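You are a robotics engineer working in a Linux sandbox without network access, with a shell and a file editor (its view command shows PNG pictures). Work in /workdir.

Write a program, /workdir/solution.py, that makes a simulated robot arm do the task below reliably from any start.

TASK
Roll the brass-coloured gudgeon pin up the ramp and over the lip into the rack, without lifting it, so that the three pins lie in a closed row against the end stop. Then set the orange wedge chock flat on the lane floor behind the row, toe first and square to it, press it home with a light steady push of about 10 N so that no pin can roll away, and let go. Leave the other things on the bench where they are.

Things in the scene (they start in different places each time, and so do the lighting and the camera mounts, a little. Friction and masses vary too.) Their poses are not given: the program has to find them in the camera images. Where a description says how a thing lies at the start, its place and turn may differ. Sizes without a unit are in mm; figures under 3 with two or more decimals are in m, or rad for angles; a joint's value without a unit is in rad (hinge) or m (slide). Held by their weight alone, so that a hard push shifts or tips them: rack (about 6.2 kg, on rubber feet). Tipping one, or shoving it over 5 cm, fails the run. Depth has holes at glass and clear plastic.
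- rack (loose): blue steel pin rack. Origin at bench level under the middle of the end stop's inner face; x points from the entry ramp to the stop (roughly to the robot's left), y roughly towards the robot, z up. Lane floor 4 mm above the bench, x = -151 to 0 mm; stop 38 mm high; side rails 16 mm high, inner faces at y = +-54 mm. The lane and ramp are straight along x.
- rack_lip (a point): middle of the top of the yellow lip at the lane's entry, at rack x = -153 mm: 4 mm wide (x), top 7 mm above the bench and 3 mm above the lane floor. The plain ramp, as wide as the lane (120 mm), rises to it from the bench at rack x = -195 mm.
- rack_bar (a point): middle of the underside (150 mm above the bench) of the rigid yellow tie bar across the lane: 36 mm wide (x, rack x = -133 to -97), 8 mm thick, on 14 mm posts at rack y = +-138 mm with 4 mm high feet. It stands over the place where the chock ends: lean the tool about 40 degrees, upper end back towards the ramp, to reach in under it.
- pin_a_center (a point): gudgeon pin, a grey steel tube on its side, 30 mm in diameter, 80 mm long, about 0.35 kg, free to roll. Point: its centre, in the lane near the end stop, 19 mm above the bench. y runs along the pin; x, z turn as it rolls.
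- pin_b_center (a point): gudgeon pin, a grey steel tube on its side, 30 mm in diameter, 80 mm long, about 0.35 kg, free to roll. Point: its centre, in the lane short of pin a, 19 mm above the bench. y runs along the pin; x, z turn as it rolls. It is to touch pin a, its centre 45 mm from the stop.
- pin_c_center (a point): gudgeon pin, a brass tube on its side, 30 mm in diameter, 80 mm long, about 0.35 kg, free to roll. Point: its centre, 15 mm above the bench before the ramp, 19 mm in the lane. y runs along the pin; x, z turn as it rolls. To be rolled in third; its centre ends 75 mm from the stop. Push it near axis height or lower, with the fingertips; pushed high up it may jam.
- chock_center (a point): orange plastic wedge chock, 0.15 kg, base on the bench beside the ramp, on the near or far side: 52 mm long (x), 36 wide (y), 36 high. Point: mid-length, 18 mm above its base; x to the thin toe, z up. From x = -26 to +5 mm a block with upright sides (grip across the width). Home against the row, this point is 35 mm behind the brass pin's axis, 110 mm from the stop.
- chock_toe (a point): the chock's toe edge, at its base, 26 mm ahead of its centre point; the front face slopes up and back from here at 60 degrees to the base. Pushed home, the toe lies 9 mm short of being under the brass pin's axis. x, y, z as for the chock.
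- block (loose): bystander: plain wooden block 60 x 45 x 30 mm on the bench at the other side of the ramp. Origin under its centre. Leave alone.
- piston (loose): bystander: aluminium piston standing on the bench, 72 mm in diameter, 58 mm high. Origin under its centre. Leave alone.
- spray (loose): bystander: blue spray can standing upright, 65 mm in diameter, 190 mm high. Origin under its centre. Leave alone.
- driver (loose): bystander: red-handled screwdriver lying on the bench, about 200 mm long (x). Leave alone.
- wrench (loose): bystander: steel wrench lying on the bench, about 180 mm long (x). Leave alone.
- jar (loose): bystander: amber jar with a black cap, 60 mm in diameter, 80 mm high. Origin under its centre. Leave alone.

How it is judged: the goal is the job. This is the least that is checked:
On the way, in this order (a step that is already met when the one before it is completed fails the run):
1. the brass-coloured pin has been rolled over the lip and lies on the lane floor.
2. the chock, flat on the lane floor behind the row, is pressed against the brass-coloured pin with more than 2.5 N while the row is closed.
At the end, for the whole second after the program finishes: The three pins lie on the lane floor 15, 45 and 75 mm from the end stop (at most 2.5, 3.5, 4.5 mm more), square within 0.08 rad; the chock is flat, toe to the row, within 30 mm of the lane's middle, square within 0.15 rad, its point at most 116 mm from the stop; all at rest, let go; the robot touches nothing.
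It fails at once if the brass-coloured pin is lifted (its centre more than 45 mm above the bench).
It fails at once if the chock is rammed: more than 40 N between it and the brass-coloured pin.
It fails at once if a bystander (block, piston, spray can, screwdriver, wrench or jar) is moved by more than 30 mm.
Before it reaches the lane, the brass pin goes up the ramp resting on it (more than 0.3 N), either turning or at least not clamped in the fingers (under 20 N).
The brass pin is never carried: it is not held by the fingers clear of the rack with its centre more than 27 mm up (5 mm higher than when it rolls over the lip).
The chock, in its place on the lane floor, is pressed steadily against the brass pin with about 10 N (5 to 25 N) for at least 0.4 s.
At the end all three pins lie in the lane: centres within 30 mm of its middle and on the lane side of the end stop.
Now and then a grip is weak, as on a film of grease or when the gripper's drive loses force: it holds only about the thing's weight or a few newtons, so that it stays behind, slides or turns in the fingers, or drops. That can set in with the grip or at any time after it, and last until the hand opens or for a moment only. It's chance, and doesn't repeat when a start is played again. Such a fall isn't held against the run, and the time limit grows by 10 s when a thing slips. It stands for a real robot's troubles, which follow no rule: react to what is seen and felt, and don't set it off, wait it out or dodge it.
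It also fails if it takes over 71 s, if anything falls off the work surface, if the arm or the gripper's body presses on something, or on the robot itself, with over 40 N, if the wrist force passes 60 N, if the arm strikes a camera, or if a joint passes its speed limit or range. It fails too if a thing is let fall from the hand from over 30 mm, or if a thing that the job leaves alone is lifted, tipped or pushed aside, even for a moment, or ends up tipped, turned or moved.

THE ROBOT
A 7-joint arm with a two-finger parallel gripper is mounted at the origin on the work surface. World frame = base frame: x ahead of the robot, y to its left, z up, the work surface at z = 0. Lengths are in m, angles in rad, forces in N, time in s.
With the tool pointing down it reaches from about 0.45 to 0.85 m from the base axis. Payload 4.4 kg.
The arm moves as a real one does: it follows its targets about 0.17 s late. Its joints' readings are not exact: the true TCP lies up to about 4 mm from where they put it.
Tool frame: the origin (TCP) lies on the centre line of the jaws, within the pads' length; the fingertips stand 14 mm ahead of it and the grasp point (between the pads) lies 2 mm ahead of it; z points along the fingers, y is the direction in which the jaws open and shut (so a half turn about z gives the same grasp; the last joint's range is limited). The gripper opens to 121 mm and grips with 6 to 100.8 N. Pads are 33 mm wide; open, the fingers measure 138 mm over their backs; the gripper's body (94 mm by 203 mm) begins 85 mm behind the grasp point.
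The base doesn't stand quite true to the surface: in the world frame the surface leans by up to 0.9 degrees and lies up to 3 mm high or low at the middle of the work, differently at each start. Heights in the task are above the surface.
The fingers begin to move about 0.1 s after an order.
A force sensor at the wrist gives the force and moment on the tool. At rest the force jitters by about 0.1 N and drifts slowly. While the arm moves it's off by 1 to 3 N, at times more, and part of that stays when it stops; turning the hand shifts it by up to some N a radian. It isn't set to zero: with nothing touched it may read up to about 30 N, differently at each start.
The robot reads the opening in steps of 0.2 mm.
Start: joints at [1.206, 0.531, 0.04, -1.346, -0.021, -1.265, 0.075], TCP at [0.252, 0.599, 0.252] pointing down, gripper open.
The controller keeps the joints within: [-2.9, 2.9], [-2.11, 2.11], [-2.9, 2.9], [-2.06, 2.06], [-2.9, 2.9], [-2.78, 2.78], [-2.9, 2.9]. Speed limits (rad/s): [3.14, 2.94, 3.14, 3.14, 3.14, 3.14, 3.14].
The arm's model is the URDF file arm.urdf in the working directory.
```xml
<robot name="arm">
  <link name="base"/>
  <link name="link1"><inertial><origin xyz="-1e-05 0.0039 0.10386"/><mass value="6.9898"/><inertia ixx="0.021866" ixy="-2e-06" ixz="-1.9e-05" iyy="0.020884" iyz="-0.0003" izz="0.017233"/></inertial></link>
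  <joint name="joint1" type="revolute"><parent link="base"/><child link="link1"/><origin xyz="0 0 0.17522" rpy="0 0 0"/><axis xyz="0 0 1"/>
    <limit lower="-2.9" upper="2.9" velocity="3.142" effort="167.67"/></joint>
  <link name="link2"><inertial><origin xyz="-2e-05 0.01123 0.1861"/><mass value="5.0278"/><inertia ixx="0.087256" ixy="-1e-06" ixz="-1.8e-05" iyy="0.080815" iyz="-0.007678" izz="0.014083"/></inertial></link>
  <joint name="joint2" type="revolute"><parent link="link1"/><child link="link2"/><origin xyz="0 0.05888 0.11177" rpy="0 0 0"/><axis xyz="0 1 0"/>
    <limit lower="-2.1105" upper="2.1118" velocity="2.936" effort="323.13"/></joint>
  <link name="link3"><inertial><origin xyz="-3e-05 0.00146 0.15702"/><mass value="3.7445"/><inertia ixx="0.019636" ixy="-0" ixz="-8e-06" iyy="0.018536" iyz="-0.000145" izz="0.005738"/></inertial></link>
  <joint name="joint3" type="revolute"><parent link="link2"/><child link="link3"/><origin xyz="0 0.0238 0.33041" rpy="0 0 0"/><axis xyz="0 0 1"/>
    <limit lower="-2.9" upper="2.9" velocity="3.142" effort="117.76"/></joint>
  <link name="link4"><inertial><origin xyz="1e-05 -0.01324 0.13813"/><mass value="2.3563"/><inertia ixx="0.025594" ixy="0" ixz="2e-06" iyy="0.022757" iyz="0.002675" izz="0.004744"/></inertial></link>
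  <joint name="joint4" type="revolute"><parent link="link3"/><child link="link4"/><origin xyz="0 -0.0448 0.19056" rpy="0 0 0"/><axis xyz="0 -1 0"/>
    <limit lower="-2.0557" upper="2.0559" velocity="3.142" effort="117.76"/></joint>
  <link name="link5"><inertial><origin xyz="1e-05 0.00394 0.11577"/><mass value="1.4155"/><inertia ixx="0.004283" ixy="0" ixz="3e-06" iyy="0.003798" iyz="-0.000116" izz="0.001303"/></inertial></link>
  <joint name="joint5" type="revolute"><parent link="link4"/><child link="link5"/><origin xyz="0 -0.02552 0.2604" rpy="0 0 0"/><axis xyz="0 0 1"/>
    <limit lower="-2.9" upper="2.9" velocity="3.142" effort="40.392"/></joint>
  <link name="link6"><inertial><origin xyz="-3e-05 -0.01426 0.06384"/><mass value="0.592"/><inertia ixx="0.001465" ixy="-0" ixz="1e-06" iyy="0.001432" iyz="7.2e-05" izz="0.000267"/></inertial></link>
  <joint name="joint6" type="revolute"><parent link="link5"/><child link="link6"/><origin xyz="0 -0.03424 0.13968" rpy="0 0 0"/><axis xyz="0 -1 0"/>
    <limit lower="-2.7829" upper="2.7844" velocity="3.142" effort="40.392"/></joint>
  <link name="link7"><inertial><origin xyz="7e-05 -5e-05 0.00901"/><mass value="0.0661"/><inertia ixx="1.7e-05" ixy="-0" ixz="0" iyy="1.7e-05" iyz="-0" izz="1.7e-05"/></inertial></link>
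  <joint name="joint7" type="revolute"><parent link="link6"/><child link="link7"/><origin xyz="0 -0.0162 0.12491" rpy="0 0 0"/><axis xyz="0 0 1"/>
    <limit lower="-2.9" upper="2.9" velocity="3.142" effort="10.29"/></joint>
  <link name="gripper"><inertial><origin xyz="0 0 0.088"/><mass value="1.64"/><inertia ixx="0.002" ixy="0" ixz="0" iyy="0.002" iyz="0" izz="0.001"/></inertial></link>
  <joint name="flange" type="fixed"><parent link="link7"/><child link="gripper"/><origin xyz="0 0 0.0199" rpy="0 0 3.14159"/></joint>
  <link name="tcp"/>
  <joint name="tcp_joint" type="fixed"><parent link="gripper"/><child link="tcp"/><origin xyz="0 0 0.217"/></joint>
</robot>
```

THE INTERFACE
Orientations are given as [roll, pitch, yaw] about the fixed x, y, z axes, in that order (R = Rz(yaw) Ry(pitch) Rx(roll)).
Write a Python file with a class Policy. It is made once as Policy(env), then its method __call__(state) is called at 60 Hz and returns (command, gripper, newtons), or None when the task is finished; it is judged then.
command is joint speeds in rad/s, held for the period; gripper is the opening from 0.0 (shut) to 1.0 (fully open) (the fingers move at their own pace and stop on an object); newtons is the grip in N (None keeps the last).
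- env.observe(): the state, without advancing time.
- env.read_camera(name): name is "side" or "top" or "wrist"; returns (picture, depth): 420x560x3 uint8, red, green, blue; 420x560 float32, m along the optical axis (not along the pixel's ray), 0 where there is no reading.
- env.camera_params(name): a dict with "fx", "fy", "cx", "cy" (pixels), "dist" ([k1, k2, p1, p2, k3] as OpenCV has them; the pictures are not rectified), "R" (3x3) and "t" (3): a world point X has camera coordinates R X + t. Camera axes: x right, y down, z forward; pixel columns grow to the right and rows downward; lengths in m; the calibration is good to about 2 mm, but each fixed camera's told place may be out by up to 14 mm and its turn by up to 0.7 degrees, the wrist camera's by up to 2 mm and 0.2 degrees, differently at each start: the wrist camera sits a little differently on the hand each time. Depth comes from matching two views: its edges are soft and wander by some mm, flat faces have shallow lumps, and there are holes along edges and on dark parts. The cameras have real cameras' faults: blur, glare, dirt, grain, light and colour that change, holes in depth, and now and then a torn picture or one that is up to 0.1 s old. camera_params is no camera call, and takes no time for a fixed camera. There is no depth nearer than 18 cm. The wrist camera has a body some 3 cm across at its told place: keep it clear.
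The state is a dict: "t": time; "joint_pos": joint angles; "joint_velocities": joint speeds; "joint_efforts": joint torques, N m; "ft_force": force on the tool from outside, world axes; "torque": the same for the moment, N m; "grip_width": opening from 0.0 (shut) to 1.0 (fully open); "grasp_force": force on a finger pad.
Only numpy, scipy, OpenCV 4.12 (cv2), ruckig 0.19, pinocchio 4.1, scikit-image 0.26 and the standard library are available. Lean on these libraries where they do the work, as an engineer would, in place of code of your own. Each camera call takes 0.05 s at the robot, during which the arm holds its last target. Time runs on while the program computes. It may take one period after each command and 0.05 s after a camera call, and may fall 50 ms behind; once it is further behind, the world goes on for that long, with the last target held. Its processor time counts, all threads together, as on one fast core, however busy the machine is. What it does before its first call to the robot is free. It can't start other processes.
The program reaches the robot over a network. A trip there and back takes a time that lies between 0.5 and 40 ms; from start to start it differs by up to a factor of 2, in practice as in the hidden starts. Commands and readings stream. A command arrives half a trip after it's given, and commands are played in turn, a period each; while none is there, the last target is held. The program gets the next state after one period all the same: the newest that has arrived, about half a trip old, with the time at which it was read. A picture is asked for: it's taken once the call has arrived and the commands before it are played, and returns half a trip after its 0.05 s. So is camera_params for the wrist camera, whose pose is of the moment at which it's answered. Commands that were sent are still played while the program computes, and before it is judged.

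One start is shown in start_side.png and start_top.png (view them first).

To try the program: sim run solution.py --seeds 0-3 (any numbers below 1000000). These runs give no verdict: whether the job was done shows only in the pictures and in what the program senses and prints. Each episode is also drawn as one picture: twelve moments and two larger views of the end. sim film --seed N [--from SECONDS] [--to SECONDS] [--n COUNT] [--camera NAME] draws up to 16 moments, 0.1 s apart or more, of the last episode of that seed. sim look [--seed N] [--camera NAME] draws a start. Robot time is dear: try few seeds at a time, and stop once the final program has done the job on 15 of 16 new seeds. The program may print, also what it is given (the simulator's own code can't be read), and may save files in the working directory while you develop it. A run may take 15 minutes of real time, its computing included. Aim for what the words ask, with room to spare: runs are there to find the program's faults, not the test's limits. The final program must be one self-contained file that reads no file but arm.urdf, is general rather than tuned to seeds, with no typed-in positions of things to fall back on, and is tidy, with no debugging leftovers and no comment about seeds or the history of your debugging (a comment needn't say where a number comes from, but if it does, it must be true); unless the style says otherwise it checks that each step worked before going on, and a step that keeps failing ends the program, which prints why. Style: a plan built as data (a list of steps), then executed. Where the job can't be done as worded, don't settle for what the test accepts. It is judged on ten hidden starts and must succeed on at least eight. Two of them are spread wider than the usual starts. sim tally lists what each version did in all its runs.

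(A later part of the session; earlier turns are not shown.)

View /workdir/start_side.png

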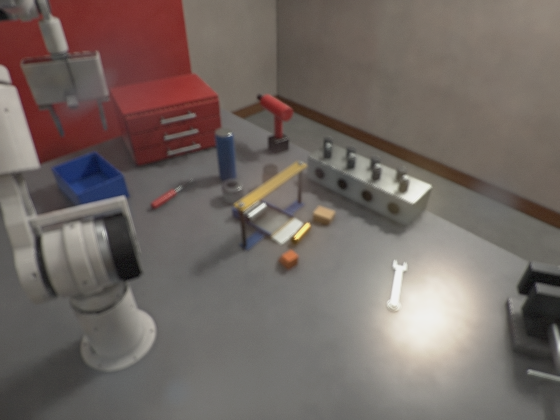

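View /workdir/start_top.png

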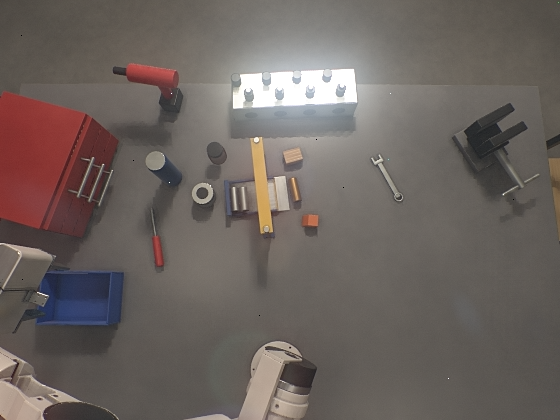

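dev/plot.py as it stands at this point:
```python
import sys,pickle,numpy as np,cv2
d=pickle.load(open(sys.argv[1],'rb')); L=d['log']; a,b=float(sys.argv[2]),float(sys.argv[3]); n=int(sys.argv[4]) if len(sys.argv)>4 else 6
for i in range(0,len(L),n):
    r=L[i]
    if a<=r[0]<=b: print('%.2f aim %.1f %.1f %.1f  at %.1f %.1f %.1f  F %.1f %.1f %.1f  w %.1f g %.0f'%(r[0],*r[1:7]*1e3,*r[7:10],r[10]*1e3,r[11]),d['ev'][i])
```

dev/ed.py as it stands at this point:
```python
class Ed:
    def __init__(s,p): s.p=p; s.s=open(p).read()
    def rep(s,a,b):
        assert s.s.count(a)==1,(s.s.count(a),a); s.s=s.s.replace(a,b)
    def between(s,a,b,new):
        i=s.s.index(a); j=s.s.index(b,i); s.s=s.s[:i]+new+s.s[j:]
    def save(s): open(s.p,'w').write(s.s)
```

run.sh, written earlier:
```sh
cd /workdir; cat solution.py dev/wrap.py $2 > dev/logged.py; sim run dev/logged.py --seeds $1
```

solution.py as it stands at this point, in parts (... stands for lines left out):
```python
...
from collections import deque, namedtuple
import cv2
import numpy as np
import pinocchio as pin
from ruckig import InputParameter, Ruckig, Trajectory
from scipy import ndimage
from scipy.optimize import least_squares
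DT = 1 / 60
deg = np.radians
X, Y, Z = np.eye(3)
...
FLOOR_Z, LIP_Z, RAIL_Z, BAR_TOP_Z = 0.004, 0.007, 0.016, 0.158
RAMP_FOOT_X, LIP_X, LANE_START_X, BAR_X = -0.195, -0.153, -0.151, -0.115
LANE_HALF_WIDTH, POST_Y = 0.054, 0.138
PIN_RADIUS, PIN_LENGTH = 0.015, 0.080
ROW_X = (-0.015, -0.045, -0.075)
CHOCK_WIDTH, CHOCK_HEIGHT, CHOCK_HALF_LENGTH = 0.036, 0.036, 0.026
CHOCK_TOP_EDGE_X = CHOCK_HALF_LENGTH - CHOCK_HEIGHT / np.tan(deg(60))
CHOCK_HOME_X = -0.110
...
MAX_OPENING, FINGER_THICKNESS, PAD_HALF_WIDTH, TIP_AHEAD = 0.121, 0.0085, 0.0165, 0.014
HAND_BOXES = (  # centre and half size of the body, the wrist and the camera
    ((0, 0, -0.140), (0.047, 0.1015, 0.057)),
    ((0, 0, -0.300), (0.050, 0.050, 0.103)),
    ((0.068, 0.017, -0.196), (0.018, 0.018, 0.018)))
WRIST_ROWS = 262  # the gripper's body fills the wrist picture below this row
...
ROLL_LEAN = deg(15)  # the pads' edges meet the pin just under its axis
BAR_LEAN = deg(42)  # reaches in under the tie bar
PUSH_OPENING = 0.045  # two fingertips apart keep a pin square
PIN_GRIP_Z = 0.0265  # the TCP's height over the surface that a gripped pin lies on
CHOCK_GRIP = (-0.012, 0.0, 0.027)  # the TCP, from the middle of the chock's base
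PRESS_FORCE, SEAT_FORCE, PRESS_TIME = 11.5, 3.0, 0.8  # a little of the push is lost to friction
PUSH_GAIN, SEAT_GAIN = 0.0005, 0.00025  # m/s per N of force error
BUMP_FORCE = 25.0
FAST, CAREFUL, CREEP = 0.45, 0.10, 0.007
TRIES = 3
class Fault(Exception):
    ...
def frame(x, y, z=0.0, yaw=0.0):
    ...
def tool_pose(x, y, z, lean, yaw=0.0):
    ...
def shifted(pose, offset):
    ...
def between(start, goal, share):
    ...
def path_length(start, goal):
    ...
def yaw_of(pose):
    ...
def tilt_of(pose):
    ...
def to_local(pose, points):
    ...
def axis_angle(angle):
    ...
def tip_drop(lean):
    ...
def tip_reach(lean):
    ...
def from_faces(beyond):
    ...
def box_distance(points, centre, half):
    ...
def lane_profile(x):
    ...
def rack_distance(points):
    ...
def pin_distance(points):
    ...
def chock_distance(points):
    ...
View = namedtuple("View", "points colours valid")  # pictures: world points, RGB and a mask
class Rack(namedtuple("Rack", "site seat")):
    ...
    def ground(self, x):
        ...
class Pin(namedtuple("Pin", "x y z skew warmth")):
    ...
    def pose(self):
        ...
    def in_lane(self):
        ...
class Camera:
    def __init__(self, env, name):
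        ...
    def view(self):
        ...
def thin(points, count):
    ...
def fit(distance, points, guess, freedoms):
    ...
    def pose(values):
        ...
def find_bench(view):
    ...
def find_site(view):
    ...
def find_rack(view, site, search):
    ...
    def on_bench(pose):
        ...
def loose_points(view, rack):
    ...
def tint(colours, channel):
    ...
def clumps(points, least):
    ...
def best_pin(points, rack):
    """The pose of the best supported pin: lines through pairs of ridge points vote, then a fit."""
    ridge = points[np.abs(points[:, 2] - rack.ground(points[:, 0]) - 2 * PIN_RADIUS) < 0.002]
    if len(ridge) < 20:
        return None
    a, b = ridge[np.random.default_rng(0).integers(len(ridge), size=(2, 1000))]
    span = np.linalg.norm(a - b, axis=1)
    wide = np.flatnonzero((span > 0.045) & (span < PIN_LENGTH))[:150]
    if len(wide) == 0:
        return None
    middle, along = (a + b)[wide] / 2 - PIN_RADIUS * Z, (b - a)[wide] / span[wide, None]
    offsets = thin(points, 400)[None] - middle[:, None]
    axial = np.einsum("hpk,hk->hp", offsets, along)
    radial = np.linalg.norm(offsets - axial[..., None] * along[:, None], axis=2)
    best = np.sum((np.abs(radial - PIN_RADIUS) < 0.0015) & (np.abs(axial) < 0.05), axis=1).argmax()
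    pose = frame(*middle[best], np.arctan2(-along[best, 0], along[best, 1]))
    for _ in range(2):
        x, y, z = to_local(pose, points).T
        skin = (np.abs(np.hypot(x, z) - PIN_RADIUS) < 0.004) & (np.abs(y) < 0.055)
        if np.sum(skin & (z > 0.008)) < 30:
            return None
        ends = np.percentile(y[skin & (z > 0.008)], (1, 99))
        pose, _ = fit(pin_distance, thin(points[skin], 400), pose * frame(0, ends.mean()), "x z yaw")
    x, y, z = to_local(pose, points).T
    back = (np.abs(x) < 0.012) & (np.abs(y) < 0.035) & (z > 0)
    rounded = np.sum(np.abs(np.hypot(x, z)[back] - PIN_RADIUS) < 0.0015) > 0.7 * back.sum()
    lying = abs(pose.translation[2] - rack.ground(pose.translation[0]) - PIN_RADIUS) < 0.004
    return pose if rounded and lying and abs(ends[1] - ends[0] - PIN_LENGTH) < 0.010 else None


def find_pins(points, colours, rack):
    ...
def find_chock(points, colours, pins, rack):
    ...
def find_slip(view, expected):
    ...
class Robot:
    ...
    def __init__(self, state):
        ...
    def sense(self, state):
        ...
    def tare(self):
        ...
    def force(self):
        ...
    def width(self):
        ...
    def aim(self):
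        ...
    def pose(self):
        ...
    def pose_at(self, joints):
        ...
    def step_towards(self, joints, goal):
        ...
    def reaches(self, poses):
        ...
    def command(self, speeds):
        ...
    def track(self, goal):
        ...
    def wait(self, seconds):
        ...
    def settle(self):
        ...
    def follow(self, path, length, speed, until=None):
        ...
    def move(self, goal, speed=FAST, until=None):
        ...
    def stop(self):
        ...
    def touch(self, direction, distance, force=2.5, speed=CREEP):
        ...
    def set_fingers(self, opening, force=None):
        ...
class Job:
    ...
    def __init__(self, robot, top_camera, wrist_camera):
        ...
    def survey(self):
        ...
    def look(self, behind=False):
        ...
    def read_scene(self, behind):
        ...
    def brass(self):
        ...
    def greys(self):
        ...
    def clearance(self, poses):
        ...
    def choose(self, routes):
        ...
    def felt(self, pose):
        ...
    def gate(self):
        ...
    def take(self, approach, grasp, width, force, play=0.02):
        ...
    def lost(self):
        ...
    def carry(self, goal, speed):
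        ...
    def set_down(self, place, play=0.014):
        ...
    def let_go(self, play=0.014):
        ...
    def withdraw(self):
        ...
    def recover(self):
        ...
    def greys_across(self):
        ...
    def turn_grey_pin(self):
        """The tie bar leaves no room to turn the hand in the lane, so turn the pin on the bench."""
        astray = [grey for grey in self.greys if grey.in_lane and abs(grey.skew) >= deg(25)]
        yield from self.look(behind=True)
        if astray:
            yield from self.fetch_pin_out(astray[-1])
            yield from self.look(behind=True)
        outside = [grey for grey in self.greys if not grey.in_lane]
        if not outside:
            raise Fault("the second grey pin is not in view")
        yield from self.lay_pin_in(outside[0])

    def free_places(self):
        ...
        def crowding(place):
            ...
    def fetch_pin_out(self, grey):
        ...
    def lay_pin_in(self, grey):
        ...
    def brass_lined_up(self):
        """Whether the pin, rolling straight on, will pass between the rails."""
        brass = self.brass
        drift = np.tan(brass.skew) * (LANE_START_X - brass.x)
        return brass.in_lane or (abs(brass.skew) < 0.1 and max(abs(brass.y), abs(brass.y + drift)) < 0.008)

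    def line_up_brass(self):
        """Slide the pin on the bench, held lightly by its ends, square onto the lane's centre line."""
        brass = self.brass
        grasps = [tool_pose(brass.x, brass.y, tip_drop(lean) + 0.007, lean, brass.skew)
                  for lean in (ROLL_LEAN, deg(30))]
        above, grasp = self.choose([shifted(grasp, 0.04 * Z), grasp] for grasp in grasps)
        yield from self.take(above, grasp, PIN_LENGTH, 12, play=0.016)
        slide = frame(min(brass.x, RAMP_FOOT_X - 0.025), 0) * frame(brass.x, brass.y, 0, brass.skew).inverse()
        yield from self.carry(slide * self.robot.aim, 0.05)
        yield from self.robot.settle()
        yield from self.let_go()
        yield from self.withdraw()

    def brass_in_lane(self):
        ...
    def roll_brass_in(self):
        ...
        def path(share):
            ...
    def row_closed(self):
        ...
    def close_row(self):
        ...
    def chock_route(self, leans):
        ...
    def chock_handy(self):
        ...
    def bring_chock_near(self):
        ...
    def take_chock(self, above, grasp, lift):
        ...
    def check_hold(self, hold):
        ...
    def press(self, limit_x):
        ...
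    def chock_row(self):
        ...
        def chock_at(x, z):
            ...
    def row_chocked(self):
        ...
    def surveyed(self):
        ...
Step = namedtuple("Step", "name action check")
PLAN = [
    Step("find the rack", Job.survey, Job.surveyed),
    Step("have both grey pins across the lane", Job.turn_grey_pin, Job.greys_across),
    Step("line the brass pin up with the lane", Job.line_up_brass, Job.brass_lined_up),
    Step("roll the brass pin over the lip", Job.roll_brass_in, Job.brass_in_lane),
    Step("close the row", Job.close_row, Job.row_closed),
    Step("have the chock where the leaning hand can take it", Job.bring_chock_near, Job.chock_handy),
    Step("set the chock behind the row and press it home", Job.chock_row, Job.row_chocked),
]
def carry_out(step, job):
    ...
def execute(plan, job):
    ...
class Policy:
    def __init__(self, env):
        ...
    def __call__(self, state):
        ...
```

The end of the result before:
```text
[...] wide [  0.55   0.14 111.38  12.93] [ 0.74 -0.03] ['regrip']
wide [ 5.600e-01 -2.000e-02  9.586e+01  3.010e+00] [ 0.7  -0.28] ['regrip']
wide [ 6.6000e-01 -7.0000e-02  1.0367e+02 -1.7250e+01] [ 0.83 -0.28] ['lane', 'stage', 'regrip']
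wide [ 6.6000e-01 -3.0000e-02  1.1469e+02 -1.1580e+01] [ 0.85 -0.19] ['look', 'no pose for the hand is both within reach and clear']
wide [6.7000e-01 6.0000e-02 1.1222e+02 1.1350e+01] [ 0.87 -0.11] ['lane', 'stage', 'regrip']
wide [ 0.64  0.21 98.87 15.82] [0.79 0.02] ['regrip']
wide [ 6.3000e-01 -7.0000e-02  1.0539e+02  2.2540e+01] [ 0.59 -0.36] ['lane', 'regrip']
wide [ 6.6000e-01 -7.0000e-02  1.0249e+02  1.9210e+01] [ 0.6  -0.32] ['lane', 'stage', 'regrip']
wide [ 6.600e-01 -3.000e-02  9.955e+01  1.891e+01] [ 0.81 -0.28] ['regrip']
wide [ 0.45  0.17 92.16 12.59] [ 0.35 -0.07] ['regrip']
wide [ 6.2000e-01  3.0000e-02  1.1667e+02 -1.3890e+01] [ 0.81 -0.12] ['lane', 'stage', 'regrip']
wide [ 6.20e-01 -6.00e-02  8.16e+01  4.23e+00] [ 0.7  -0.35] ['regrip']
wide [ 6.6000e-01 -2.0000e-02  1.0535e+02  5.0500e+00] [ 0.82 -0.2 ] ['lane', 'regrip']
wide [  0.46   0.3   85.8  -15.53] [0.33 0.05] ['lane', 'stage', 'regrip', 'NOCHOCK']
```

```bash
cd /workdir; sed -i 's/> 0.7 \* back.sum()/> 0.78 * back.sum()/' solution.py; bash dev/run.sh 16,19,34,3,4,5,6,8 2>&1 | grep -v -e 'done: [fhlc]' -e drawn | cut -c1-230
```

```text
seed 16: ran (54.11 s, 1.04 s of it while the program computed)
  peaks (forces smoothed over 0.04 s; joint_speed as a share of its limit): {'wrist_N': 12.2, 'joint_speed': 0.78}
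  printed:
       [3.4] pins g(-15.4 -9.0 19.3 0.002 w0.02) g(-95.1 28.4 20.2 1.568 w0.00) B(-231.6 3.9 15.0 0.121 w0.25) chock (array([-212.1, -115.4,   -0.1]), -0.117, 0.0) herr 0.0
       [4.6] pins B(-231.6 3.8 14.9 0.111 w0.25) chock (array([-212.1, -115.4,   -0.1]), -0.117, 0.0) herr 0.0
       [15.5] pins B(-231.4 3.7 14.9 0.110 w0.25) g(-306.2 -8.4 14.8 0.694 w-0.00) chock (array([-212.1, -115.4,   -0.1]), -0.117, 0.0) herr 0.0
       [24.6] pins g(-14.8 -10.5 19.2 0.002 w0.06) g(-44.2 1.5 19.9 -0.009 w0.00) B(-231.5 3.7 15.0 0.124 w0.25) chock (array([-212.2, -115.8,   -0. ]), -0.109, 0.0) herr 0.0
       [30.1] pins g(-14.8 -8.8 19.1 0.004 w0.05) g(-44.4 1.2 19.9 -0.007 w0.00) B(-231.8 0.6 15.0 0.001 w0.25) chock (array([-212.1, -115.9,    0.1]), -0.123, 0.0) herr 0.0
       [37.9] pins g(-15.2 -8.6 19.1 0.007 w0.05) g(-44.4 1.1 19.6 -0.004 w0.07) B(-74.4 1.5 20.3 0.003 w0.25) chock (array([-212. , -115.6,   -0. ]), -0.114, 0.0) herr -0.5
    37.9 s, done: roll the brass pin over the lip
       [41.3] hold [-0.1 -0.  -1. ] 0.002 F [ 0.9  0.2 -2.3] chock at [-212.4 -116.    12.5]
       [42.5] hold [-0.1 -0.  -0. ] -0.001 F [ 0.9 -0.2 -2.1] chock at [-230.4   -0.9   13.2]
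       [50.1] hold [-0.3 -0.  -0. ] 0.003 F [-10.5   0.7   3.9] chock at [-108.7   -0.7    5.7]
       [52.6] pins g(-14.8 -8.8 19.2 0.008 w0.05) g(-43.6 0.2 20.1 0.002 w0.07) B(-74.7 0.8 20.2 0.007 w0.26) chock (array([-109.8,    1.7,    5.8]), 0.003, 0.008) herr -0.5
    52.6 s, done: set the chock behind the row and press it home
       log data/r_509_121.pkl
seed 19: ran (48.3 s, 0.94 s of it while the program computed)
  peaks (forces smoothed over 0.04 s; joint_speed as a share of its limit): {'wrist_N': 11.09, 'joint_speed': 0.72}
  printed:
       [3.4] pins g(-14.6 4.5 19.1 0.001 w0.02) g(-94.6 24.0 20.2 1.531 w0.01) B(-227.3 1.8 14.8 0.034 w0.30) chock (array([-243.8,  110.7,   -0.2]), 0.25, 0.0) herr 0.0
       [4.7] pins B(-227.4 1.8 14.7 0.027 w0.26) chock (array([-243.8,  110.7,   -0.2]), 0.25, 0.0) herr 0.0
       [15.8] pins B(-227.5 2.0 14.7 0.029 w0.26) g(-308.6 -4.1 14.9 0.654 w0.00) chock (array([-243.8,  110.7,   -0.2]), 0.25, 0.0) herr 0.0
       [24.7] pins g(-15.1 4.5 19.1 0.003 w0.07) g(-44.6 3.3 19.8 0.004 w0.01) B(-227.5 2.1 14.7 0.024 w0.28) chock (array([-243.7,  110.6,   -0.1]), 0.258, 0.0) herr 0.0
       [32.3] pins g(-15.3 4.3 19.1 0.010 w0.06) g(-44.7 2.5 19.5 0.009 w0.07) B(-74.6 1.8 20.0 0.006 w0.27) chock (array([-243.4,  110.8,   -0.1]), 0.245, 0.0) herr 0.8
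    32.3 s, done: roll the brass pin over the lip
       [35.5] hold [ 1.5  0.  -0.6] -0.012 F [ 0.1 -0.1 -0.6] chock at [-242.3  110.7   13.4]
       [36.8] hold [ 0.   0.  -0.1] 0.002 F [-0.   0.  -0.8] chock at [-230.3    0.2   14. ]
       [44.3] hold [-0.1  0.  -0. ] 0.002 F [-10.5   1.2   3.7] chock at [-109.3   -0.7    5.5]
       [46.8] pins g(-15.4 4.7 18.9 0.006 w0.06) g(-43.7 2.9 20.0 -0.004 w0.06) B(-74.4 1.5 20.1 0.006 w0.28) chock (array([-110.5,    3.4,    5.7]), 0.016, 0.004) herr 0.8
    46.8 s, done: set the chock behind the row and press it home
       log data/r_619_173.pkl
seed 34: ran (52.63 s, 1.05 s of it while the program computed)
  peaks (forces smoothed over 0.04 s; joint_speed as a share of its limit): {'wrist_N': 12.51, 'joint_speed': 0.78}
  printed:
       [3.3] pins g(-15.4 5.7 19.4 0.006 w0.05) g(-97.0 10.6 20.4 1.537 w0.05) B(-221.8 -6.5 15.0 0.125 w0.36) chock (array([-215.1,  104.7,   -0.1]), 0.258, 0.0) herr 0.0
       [4.6] pins B(-221.8 -6.7 15.1 0.126 w0.35) chock (array([-215.1,  104.7,   -0.1]), 0.258, 0.0) herr 0.0
       [14.6] pins B(-221.5 -6.6 15.0 0.128 w0.35) g(-311.1 -2.7 14.9 0.672 w0.04) chock (array([-215.1,  104.7,   -0.1]), 0.258, 0.0) herr 0.0
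       [23.7] pins g(-15.1 5.9 19.2 -0.004 w0.12) g(-44.6 3.3 19.6 -0.004 w0.03) B(-221.8 -6.3 15.0 0.122 w0.36) chock (array([-215.1,  104.7,    0. ]), 0.258, 0.0) herr 0.0
       [29.3] pins g(-14.8 5.7 19.3 0.005 w0.12) g(-44.4 3.6 19.7 -0.013 w0.03) B(-222.0 1.5 15.0 0.002 w0.37) chock (array([-215. ,  104.8,    0. ]), 0.242, 0.0) herr 0.0
       [36.6] pins g(-15.0 6.3 19.3 -0.005 w0.13) g(-44.2 3.7 19.8 -0.016 w0.07) B(-74.6 1.3 20.3 -0.003 w0.34) chock (array([-215.2,  104.6,   -0. ]), 0.253, 0.0) herr 1.4
    36.6 s, done: roll the brass pin over the lip
       [39.9] hold [ 1.9 -0.  -0.8] -0.01 F [ 0.7  0.2 -0.5] chock at [-213.9  104.5   14. ]
       [41.1] hold [-0. -0. -0.] -0.004 F [ 0.9 -0.2 -0.6] chock at [-230.     0.2   14.9]
       [48.7] hold [-0.5 -0.  -0.2] 0.016 F [-10.5   0.6   3.8] chock at [-109.9   -0.5    5.9]
       [51.1] pins g(-15.5 5.1 19.3 -0.005 w0.10) g(-44.9 3.0 19.4 -0.004 w0.09) B(-74.5 1.1 20.4 -0.004 w0.35) chock (array([-110.2,    2.5,    5.8]), -0.025, 0.013) herr 1.4
    51.1 s, done: set the chock behind the row and press it home
       log data/r_494_187.pkl
seed 3: ran (32.66 s, 0.71 s of it while the program computed)
  peaks (forces smoothed over 0.04 s; joint_speed as a share of its limit): {'wrist_N': 10.8, 'joint_speed': 0.77}
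  printed:
       [3.7] pins g(-14.8 -2.2 19.1 -0.000 w-0.02) g(-44.5 -7.8 19.7 -0.008 w0.01) B(-227.1 1.6 14.7 0.111 w0.31) chock (array([-252.5,  115. ,   -0.2]), -0.133, 0.0) herr 0.0
       [9.3] pins g(-14.8 -1.5 18.9 0.002 w-0.02) g(-44.5 -7.7 19.8 -0.000 w0.01) B(-226.9 0.6 14.8 0.005 w0.31) chock (array([-252.3,  115.1,   -0.2]), -0.124, 0.0) herr 0.0
       [17.0] pins g(-15.1 -0.5 19.1 -0.001 w-0.01) g(-44.1 -7.6 19.9 0.002 w-0.01) B(-74.2 1.4 20.1 0.003 w0.30) chock (array([-252.9,  115. ,   -0.1]), -0.121, 0.0) herr -0.7
    17.0 s, done: roll the brass pin over the lip
       [20.3] hold [ 2.9 -0.   0.3] -0.016 F [-0.2  0.3 -1.1] chock at [-250.8  114.4   13.2]
       [21.6] hold [-0.2 -0.  -0.1] 0.006 F [-0.2  0.1 -1. ] chock at [-229.8   -0.6   12.8]
       [28.7] hold [ 0.1 -0.   0. ] 0.0 F [-10.7  -0.3   3.6] chock at [-109.3   -0.4    6. ]
       [31.2] pins g(-15.3 -0.4 18.9 -0.007 w0.00) g(-44.8 -7.6 19.6 -0.006 w-0.01) B(-74.0 0.5 20.2 0.015 w0.30) chock (array([-110.1,    2.7,    5.6]), -0.008, 0.023) herr -0.7
    31.2 s, done: set the chock behind the row and press it home
       log data/r_536_36.pkl
seed 4: ran (26.64 s, 0.57 s of it while the program computed)
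  peaks (forces smoothed over 0.04 s; joint_speed as a share of its limit): {'wrist_N': 13.47, 'joint_speed': 0.74}
  printed:
       [3.3] pins g(-14.8 -2.4 19.1 -0.000 w0.02) g(-44.6 0.6 20.0 -0.000 w0.02) B(-227.8 5.7 14.8 -0.032 w0.33) chock (array([-227.9, -103.7,   -0.1]), 0.063, 0.0) herr 0.0
       [10.6] pins g(-14.7 -2.7 19.1 0.001 w0.02) g(-44.3 0.6 20.0 -0.001 w0.02) B(-74.8 6.8 19.9 0.001 w0.34) chock (array([-227.7, -103.4,   -0.1]), 0.053, 0.0) herr 2.8
    10.6 s, done: roll the brass pin over the lip
       [13.9] hold [-0.4  0.  -2.5] 0.002 F [-0.4 -0.4 -2.7] chock at [-228.2 -103.5   13.6]
       [15.1] hold [ 0.1  0.  -0.1] 0.0 F [-0.7 -0.1 -2.7] chock at [-229.6   -0.5   15.6]
       [22.7] hold [0.  0.  0.2] -0.002 F [-10.5   1.2   3.7] chock at [-109.4   -0.2    7. ]
       [25.2] pins g(-14.6 -2.4 19.1 0.002 w0.03) g(-43.6 1.1 20.1 0.010 w0.01) B(-74.5 6.9 20.1 -0.007 w0.34) chock (array([-109.8,    3.7,    5.7]), 0.007, 0.015) herr 2.8
    25.2 s, done: set the chock behind the row and press it home
       log data/r_576_181.pkl
seed 5: ran (39.48 s, 0.74 s of it while the program computed)
  peaks (forces smoothed over 0.04 s; joint_speed as a share of its limit): {'wrist_N': 15.31, 'joint_speed': 0.77}
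  printed:
       [3.2] pins g(-14.8 -2.1 19.2 0.005 w-0.02) g(-44.7 9.4 19.7 -0.001 w0.02) B(-226.8 9.4 14.8 0.081 w0.30) chock (array([-245.6,  112. ,   -0.1]), -0.259, 0.0) herr 0.0
       [8.6] pins g(-14.8 -2.5 19.1 -0.006 w-0.01) g(-44.6 9.4 19.9 -0.014 w0.02) B(-226.6 0.6 14.7 -0.002 w0.31) chock (array([-245.4,  111.5,   -0.2]), -0.268, 0.0) herr 0.0
       [16.2] pins g(-15.0 -3.5 19.2 0.000 w-0.02) g(-44.9 10.2 19.6 0.004 w0.00) B(-74.5 2.2 20.1 -0.008 w0.30) chock (array([-245.1,  111.9,   -0.2]), -0.27, 0.0) herr 0.3
    16.2 s, done: roll the brass pin over the lip
       [19.4] hold [ 2.  -0.   0.4] 0.002 F [-0.3  0.  -1.3] chock at [-243.1  111.4   10.4]
       [24.1] pins g(-14.7 -3.6 19.0 -0.006 w-0.02) g(-43.7 9.3 19.9 0.000 w0.00) B(-74.2 2.1 20.0 -0.009 w0.30) chock (array([-249.2,    0.6,   -0.3]), -0.002, 0.0) herr 0.3
       [27.2] hold [ 1.7  0.  -0.1] -0.015 F [-0.8 -0.  -0.6] chock at [-247.7    0.4   13.4]
       [28.0] hold [-0.5  0.  -0.1] 0.006 F [-1.   0.  -0.4] chock at [-230.1   -0.1   13.6]
       [35.5] hold [0.4 0.  0.1] -0.006 F [-10.5   0.5   3.9] chock at [-107.9   -0.2    6.2]
       [38.0] pins g(-15.0 -3.4 19.2 0.002 w-0.02) g(-44.9 9.4 19.5 -0.005 w-0.01) B(-74.6 2.1 20.1 0.002 w0.31) chock (array([-110.3,    2.3,    5.6]), -0.007, 0.009) herr 0.3
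    38.0 s, done: set the chock behind the row and press it home
       log data/r_547_255.pkl
seed 6: ran (32.23 s, 0.62 s of it while the program computed)
  peaks (forces smoothed over 0.04 s; joint_speed as a share of its limit): {'wrist_N': 10.71, 'joint_speed': 0.7}
  printed:
       [3.4] pins g(-15.0 2.4 19.3 -0.008 w0.00) g(-51.7 -2.8 19.7 0.199 w0.01) B(-234.3 9.6 15.1 0.067 w0.12) chock (array([-266.5,  106.2,    0. ]), -0.028, 0.0) herr 0.0
       [8.7] pins g(-15.0 1.8 19.2 0.004 w0.00) g(-51.8 -2.7 19.7 0.194 w0.01) B(-234.1 0.5 15.0 -0.003 w0.15) chock (array([-266.5,  106.1,   -0.1]), -0.024, 0.0) herr 0.0
       [16.5] pins g(-15.1 1.8 19.2 0.003 w0.06) g(-44.6 -1.7 19.6 0.004 w0.04) B(-74.3 1.6 20.3 0.000 w0.26) chock (array([-266.5,  106.2,   -0.1]), -0.029, 0.0) herr -0.6
    16.5 s, done: roll the brass pin over the lip
       [19.8] hold [1.8 0.  0.6] -0.013 F [-0.1 -0.5 -0. ] chock at [-264.8  106.2   13.7]
       [21.1] hold [ 0.  0. -0.] 0.0 F [-0.3 -0.3 -0.2] chock at [-229.8    0.2   13.1]
       [28.3] hold [-0.2  0.  -0.1] 0.009 F [-10.5   1.    3.8] chock at [-109.7   -0.3    6.3]
       [30.8] pins g(-15.3 2.7 19.2 -0.002 w0.04) g(-44.7 -2.2 19.6 0.008 w0.04) B(-74.5 1.8 20.3 0.005 w0.27) chock (array([-110.5,    2.2,    5.9]), 0.032, 0.013) herr -0.6
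    30.8 s, done: set the chock behind the row and press it home
       log data/r_601_145.pkl
seed 8: ran (34.72 s, 0.68 s of it while the program computed)
  peaks (forces smoothed over 0.04 s; joint_speed as a share of its limit): {'wrist_N': 10.6, 'joint_speed': 0.75}
  printed:
       [3.4] pins g(-15.0 -2.2 19.3 -0.001 w-0.01) g(-44.4 -1.1 19.9 -0.000 w0.01) B(-231.3 -6.1 14.9 -0.015 w0.29) chock (array([-215.1, -118.9,   -0.1]), 0.08, 0.0) herr 0.0
       [11.2] pins g(-14.7 -2.2 19.5 0.003 w-0.02) g(-44.0 -0.9 19.9 0.004 w-0.01) B(-74.4 -6.2 20.3 0.005 w0.29) chock (array([-215. , -119. ,   -0.1]), 0.067, 0.0) herr 0.2
    11.2 s, done: roll the brass pin over the lip
       [14.5] hold [1. 0. 0.] 0.002 F [ 0.3 -0.4 -1.3] chock at [-214.2 -119.5   10.9]
       [19.1] pins g(-14.9 -2.4 19.4 -0.002 w-0.01) g(-44.5 -1.1 19.9 0.002 w0.00) B(-74.7 -6.2 20.1 0.014 w0.30) chock (array([-250.4,    1.2,    0. ]), 0.015, 0.0) herr 0.2
       [22.3] hold [ 0.3 -0.  -0.8] -0.005 F [ 0.2  0.1 -1.8] chock at [-250.7    0.7   13.3]
       [23.1] hold [ 0.5 -0.  -0.1] -0.0 F [ 0.3  0.1 -1.8] chock at [-229.8   -0.7   14.3]
       [30.7] hold [-2.3 -0.   1. ] 0.011 F [-10.4   0.3   3.7] chock at [-109.3   -0.6    6.1]
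       [33.2] pins g(-15.0 -2.2 19.3 0.000 w-0.02) g(-44.7 -0.7 19.6 0.007 w0.00) B(-74.5 -5.9 20.3 0.001 w0.29) chock (array([-110.5,    2.3,    5.9]), 0.015, 0.009) herr 0.2
    33.2 s, done: set the chock behind the row and press it home
       log data/r_539_174.pkl
8 run
```

```bash
cd /workdir; python dev/plot.py data/r_539_174.pkl 25 31 12 | cut -c1-90; python - <<'E'
import sys; sys.path.insert(0,'dev')
from ed import Ed
e=Ed('solution.py')
e.rep("""        astray = [grey""","""        brass = self.brass
        astray = [grey""")
e.rep("""        outside = [grey for grey in self.greys if not grey.in_lane]
""","""        outside = [grey for grey in self.greys
                   if not grey.in_lane and np.hypot(grey.x - brass.x, grey.y - brass.y) > 0.02]
""")
e.save()
E
cat > dev/inj.py <<'E'
_L=Policy
class Policy(_L):
    """slackens the grip once, at the moment named by MODE"""
    on=None
    def __call__(s,st):
        r=super().__call__(st)
        if r is None: return r
        ev=s.ev[-1]; x,y,z=s.robot.pose.translation; t=st['t']
        hit={'lift':'take_chock/carry' in ev,'ramp':'chock_row/carry' in ev and x>-.185,'lip':'chock_row/carry' in ev and x>-.155,'side':'chock_row/carry' in ev and abs(y)<.07,
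             'press':'press' in ev and x>-.125,'pinout':'fetch_pin_out/carry' in ev and x<-.17,'pinover':'lay_pin_in/carry' in ev and x>-.24,'pinlift':'fetch_pin_out/carry' in ev}[MODE]
        if s.on is None and hit: s.on=t; s.w=s.robot.width; print('   INJECT',MODE,t)
        if s.on is not None and s.on>0:
            if s.robot.opening>0 or t>s.on+HOLD: s.on=-1
            else: return r[0],(s.w+.002)/MAX_OPENING,6
        return r
E
t(){ (echo "MODE='$2'; HOLD=$3"; cat dev/inj.py) > dev/x.py; bash dev/run.sh $1 dev/x.py 2>&1 | grep -v -e 'done: [fhlcr]' -e drawn -e '^1 run' -e printed| cut -c1-230; }; declare -f t > dev/t.sh
t 4 lift 99; t 4 ramp 0.3; t 4 press 99; t 4 lip 99
```

```text
25.01 aim -130.3 -0.0 38.7  at -130.9 -0.4 39.2  F 0.3 -0.2 -1.8  w 35.9 g 39 chock_row/to
25.21 aim -130.3 -0.0 37.5  at -130.9 -0.5 39.0  F 0.2 0.1 0.1  w 35.9 g 39 chock_row/touc
25.41 aim -130.3 -0.0 36.1  at -130.9 -0.4 37.8  F -0.1 0.1 -0.0  w 35.9 g 39 chock_row/to
25.61 aim -130.3 -0.0 34.7  at -130.8 -0.4 36.3  F -0.2 0.3 -0.1  w 35.9 g 39 chock_row/to
25.81 aim -130.3 -0.0 33.3  at -130.8 -0.4 34.9  F -0.0 0.4 0.0  w 35.9 g 39 chock_row/tou
26.01 aim -130.3 0.0 32.7  at -130.6 -0.4 33.9  F -0.8 0.3 4.6  w 35.9 g 39 chock_row/touc
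26.21 aim -129.9 -0.0 33.5  at -130.6 -0.5 33.5  F -0.7 0.7 4.2  w 35.9 g 39 chock_row/pre
26.41 aim -128.8 -0.0 33.6  at -130.4 -0.4 33.5  F -0.8 -0.0 3.6  w 35.9 g 39 chock_row/pr
26.61 aim -127.7 -0.0 33.5  at -129.1 -0.2 33.5  F -0.0 0.3 0.5  w 35.9 g 39 chock_row/pre
26.81 aim -126.5 -0.0 33.4  at -127.8 -0.3 33.7  F 0.2 0.4 -0.0  w 35.9 g 39 chock_row/pre
27.01 aim -125.4 -0.0 33.2  at -126.7 -0.4 33.7  F -0.1 0.4 -0.0  w 35.9 g 39 chock_row/pr
27.21 aim -124.2 -0.0 33.1  at -125.6 -0.5 33.7  F -0.1 0.2 -0.0  w 35.9 g 39 chock_row/pr
27.41 aim -123.1 -0.0 32.9  at -124.5 -0.5 33.5  F -0.2 0.0 -0.1  w 35.9 g 39 chock_row/pr
27.61 aim -121.9 -0.0 32.8  at -123.3 -0.5 33.5  F -0.3 0.2 0.7  w 35.9 g 39 chock_row/pre
27.81 aim -120.8 -0.0 32.7  at -122.2 -0.6 33.4  F -0.2 0.1 2.1  w 35.9 g 39 chock_row/pre
28.01 aim -119.8 -0.0 32.7  at -121.4 -0.6 33.4  F -2.1 0.6 3.7  w 35.9 g 39 chock_row/pre
28.21 aim -118.9 -0.0 32.8  at -120.5 -0.6 33.2  F -2.7 0.2 3.4  w 35.9 g 39 chock_row/pre
28.41 aim -118.0 -0.0 32.8  at -119.5 -0.6 33.1  F -2.8 0.0 2.8  w 35.9 g 39 chock_row/pre
28.61 aim -117.3 -0.0 32.8  at -119.3 -0.6 33.1  F -6.0 0.3 4.6  w 35.7 g 50 chock_row/pre
28.81 aim -116.9 -0.0 32.9  at -119.3 -0.6 33.2  F -7.1 0.4 5.1  w 35.7 g 50 chock_row/pre
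29.01 aim -116.5 -0.0 33.0  at -119.2 -0.6 33.2  F -7.9 0.4 5.1  w 35.7 g 50 chock_row/pre
29.21 aim -116.1 -0.0 33.1  at -119.2 -0.5 33.2  F -8.5 0.4 4.9  w 35.7 g 50 chock_row/pre
29.41 aim -115.9 -0.0 33.2  at -119.2 -0.5 33.2  F -9.0 0.5 4.7  w 35.7 g 50 chock_row/pre
29.61 aim -115.6 -0.0 33.3  at -119.1 -0.5 33.2  F -9.4 0.4 4.4  w 35.7 g 50 chock_row/pre
29.81 aim -115.5 -0.0 33.4  at -119.1 -0.5 33.2  F -9.7 0.6 4.3  w 35.7 g 50 chock_row/pre
30.01 aim -115.3 -0.0 33.4  at -119.1 -0.5 33.2  F -10.0 0.4 4.3  w 35.7 g 50 chock_row/pr
30.21 aim -115.2 -0.0 33.5  at -119.1 -0.5 33.2  F -10.1 0.5 4.0  w 35.7 g 50 chock_row/pr
30.41 aim -115.1 -0.0 33.5  at -119.1 -0.5 33.2  F -10.5 0.4 3.9  w 35.7 g 50 chock_row/se
30.61 aim -115.1 -0.0 33.5  at -119.1 -0.5 33.2  F -10.6 0.4 3.7  w 35.7 g 50 chock_row/se
30.88 aim -119.1 -0.5 33.2  at -119.1 -0.5 33.2  F -9.1 0.4 3.2  w 35.7 g 50 chock_row/wai
seed 4: ran (34.34 s, 0.64 s of it while the program computed)
  peaks (forces smoothed over 0.04 s; joint_speed as a share of its limit): {'wrist_N': 13.85, 'joint_speed': 0.74}
       [3.3] pins g(-14.8 -2.4 19.1 -0.000 w0.02) g(-44.6 0.6 20.0 -0.000 w0.02) B(-227.8 5.7 14.8 -0.032 w0.33) chock (array([-227.9, -103.7,   -0.1]), 0.063, 0.0) herr 0.0
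       [10.6] pins g(-14.6 -2.9 19.1 0.008 w0.02) g(-44.2 0.8 20.1 0.009 w0.02) B(-74.8 7.1 19.9 0.002 w0.34) chock (array([-227.8, -103.5,   -0.1]), 0.065, 0.0) herr 2.8
       INJECT lift 13.1667
    14.2 s, trying to set the chock behind the row and press it home: the chock has slipped in the fingers
       [18.3] pins g(-14.6 -2.0 19.1 0.003 w0.03) g(-43.9 0.6 20.1 0.010 w0.02) B(-74.6 7.1 20.2 -0.005 w0.34) chock (array([-227.8, -103.2,   -0.1]), 0.067, 0.0) herr 2.8
       [21.6] hold [-0.4 -0.  -2.2] -0.0 F [-0.1  0.2 -1.9] chock at [-228.5 -103.2   13.8]
       [22.8] hold [ 0.  -0.  -0.1] 0.0 F [ 0.   0.3 -1.8] chock at [-229.6   -0.5   15.7]
       [30.4] hold [ 0.4 -0.   0.1] 0.002 F [-10.6   1.2   3.7] chock at [-108.9   -0.2    7.2]
       [32.9] pins g(-14.7 -2.4 19.1 0.006 w0.03) g(-43.8 0.5 20.1 0.005 w0.02) B(-74.5 6.4 20.2 -0.000 w0.34) chock (array([-109.8,    3.3,    5.8]), -0.018, 0.003) herr 2.8
    32.9 s, done: set the chock behind the row and press it home
       log data/r_576_181.pkl
seed 4: ran (37.78 s, 0.58 s of it while the program computed)
  peaks (forces smoothed over 0.04 s; joint_speed as a share of its limit): {'wrist_N': 33.08, 'joint_speed': 0.74}
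       [3.2] pins g(-14.9 -2.5 19.1 -0.002 w0.02) g(-44.6 0.7 19.9 0.000 w0.02) B(-227.7 5.9 14.8 -0.032 w0.33) chock (array([-227.9, -103.8,   -0.1]), 0.05, 0.0) herr 0.0
       [10.5] pins g(-14.7 -2.2 19.2 0.007 w0.02) g(-44.0 0.7 20.1 0.006 w0.01) B(-74.7 6.5 20.2 -0.004 w0.34) chock (array([-227.9, -103.6,   -0.2]), 0.056, 0.0) herr 2.8
       [13.8] hold [-0.5  0.  -2.4] 0.003 F [-0.2 -0.1 -2.9] chock at [-228.5 -103.7   13.7]
       [15.0] hold [ 0.   0.  -0.1] 0.002 F [-0.4 -0.  -2.8] chock at [-229.7   -0.5   15.7]
       INJECT ramp 15.8917
    20.0 s, trying to set the chock behind the row and press it home: the chock gives way in the fingers
       [23.0] pins g(-14.5 -2.5 19.2 0.004 w0.03) g(-44.0 0.2 20.2 0.003 w0.01) B(-74.5 6.2 20.1 -0.004 w0.35) chock (array([-137.8,    1.2,    7.9]), 0.009, 0.098) herr 2.8
       [26.3] hold [ 0.5  0.  -1.5] -0.005 F [  3.2   0.3 -17.7] chock at [-137.6    1.3   14.2]
       [27.1] hold [ 0.8  0.  -0. ] 0.0 F [  3.5   0.3 -17.6] chock at [-137.6    0.1   15.6]
       [33.8] hold [-0.9  0.  -0.2] 0.013 F [-10.5   1.4   3.8] chock at [-109.5   -0.2    7.1]
       [36.3] pins g(-14.7 -2.4 19.1 0.008 w0.03) g(-43.8 0.4 20.1 0.007 w0.02) B(-74.5 7.0 20.2 -0.001 w0.34) chock (array([-110.4,    3.2,    5.6]), 0.026, 0.019) herr 2.8
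    36.3 s, done: set the chock behind the row and press it home
       log data/r_575_182.pkl
seed 4: ran (38.14 s, 0.54 s of it while the program computed)
  peaks (forces smoothed over 0.04 s; joint_speed as a share of its limit): {'wrist_N': 14.5, 'joint_speed': 0.74}
       [3.2] pins g(-14.9 -2.5 19.1 -0.002 w0.02) g(-44.6 0.7 19.9 0.000 w0.02) B(-227.7 5.9 14.8 -0.032 w0.33) chock (array([-227.9, -103.8,   -0.1]), 0.05, 0.0) herr 0.0
       [10.5] pins g(-14.4 -2.6 19.2 -0.004 w0.03) g(-43.8 0.8 20.1 0.012 w0.01) B(-74.4 6.2 20.3 0.004 w0.34) chock (array([-227.8, -103.6,   -0. ]), 0.068, 0.0) herr 2.8
       [13.7] hold [-0.1  0.  -2.4] -0.001 F [-0.2  0.  -3.1] chock at [-227.9 -103.6   13.6]
       [14.9] hold [-0.1  0.  -0.1] 0.004 F [-0.4  0.  -3.2] chock at [-229.8   -0.5   15.7]
       INJECT press 19.1167
    20.6 s, trying to set the chock behind the row and press it home: the chock gives way in the fingers
       [23.9] pins g(-15.1 -2.4 19.0 0.001 w0.03) g(-44.5 0.5 19.8 0.005 w0.02) B(-74.6 6.4 20.1 0.001 w0.35) chock (array([-113.8,    3.7,    5.7]), -0.024, 0.019) herr 2.8
       [27.3] hold [ 2.3  0.  -1.2] -0.012 F [-2.5  0.1 -3.5] chock at [-112.7    3.7   14.1]
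       [27.9] hold [-0.9  0.  -0.1] -0.001 F [ 0.1  0.1 -1.8] chock at [-118.3    0.1   16.1]
       [34.2] hold [0.8 0.  0. ] -0.003 F [-10.7   1.4   3.9] chock at [-108.8   -0.1    7.3]
       [36.6] pins g(-14.7 -2.4 19.0 0.005 w0.02) g(-44.0 0.7 20.1 0.009 w0.02) B(-74.8 5.9 20.1 0.005 w0.34) chock (array([-110.4,    3.1,    5.8]), 0.012, 0.012) herr 2.8
    36.6 s, done: set the chock behind the row and press it home
       log data/r_575_182.pkl
seed 4: ran (36.21 s, 0.66 s of it while the program computed)
  peaks (forces smoothed over 0.04 s; joint_speed as a share of its limit): {'wrist_N': 15.5, 'joint_speed': 0.74}
       [3.3] pins g(-14.8 -2.4 19.1 -0.000 w0.02) g(-44.6 0.6 20.0 -0.000 w0.02) B(-227.8 5.7 14.8 -0.032 w0.33) chock (array([-227.9, -103.7,   -0.1]), 0.063, 0.0) herr 0.0
       [10.6] pins g(-14.7 -2.6 19.1 -0.000 w0.02) g(-44.3 0.8 20.1 0.005 w0.02) B(-74.7 7.3 20.0 -0.004 w0.34) chock (array([-227.8, -103.5,   -0.1]), 0.067, 0.0) herr 2.8
       [13.9] hold [-0.2 -0.  -2.4] -0.001 F [-0.6 -0.2 -2.8] chock at [-228.1 -103.5   13.8]
       [15.1] hold [-0.5 -0.  -0.2] 0.002 F [-0.7 -0.1 -2.7] chock at [-230.1   -0.5   15.7]
       INJECT lip 16.2583
    18.5 s, trying to set the chock behind the row and press it home: the chock did not meet the lane floor
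       [21.5] pins g(-14.9 -2.5 19.2 -0.002 w0.03) g(-44.6 0.2 19.9 0.008 w0.02) B(-74.6 6.8 20.1 0.005 w0.35) chock (array([-127.9,    2.7,    7.2]), -0.007, 0.091) herr 2.8
       [24.9] hold [ 1.9 -0.  -1.2] -0.023 F [ 0.1  0.2 -1.9] chock at [-126.3    2.9   14.4]
       [25.6] hold [-0.1 -0.  -0.1] 0.003 F [ 0.4 -0.1 -1.9] chock at [-128.4    0.2   15.5]
       [32.2] hold [-0.5 -0.  -0.1] 0.007 F [-10.6   1.1   3.9] chock at [-109.3   -0.2    7.2]
       [34.7] pins g(-14.9 -2.5 19.0 0.002 w0.03) g(-43.7 0.4 20.2 0.010 w0.02) B(-74.8 6.2 20.0 0.007 w0.34) chock (array([-110.5,    3.2,    5.7]), 0.007, 0.018) herr 2.8
    34.7 s, done: set the chock behind the row and press it home
       log data/r_576_181.pkl
```

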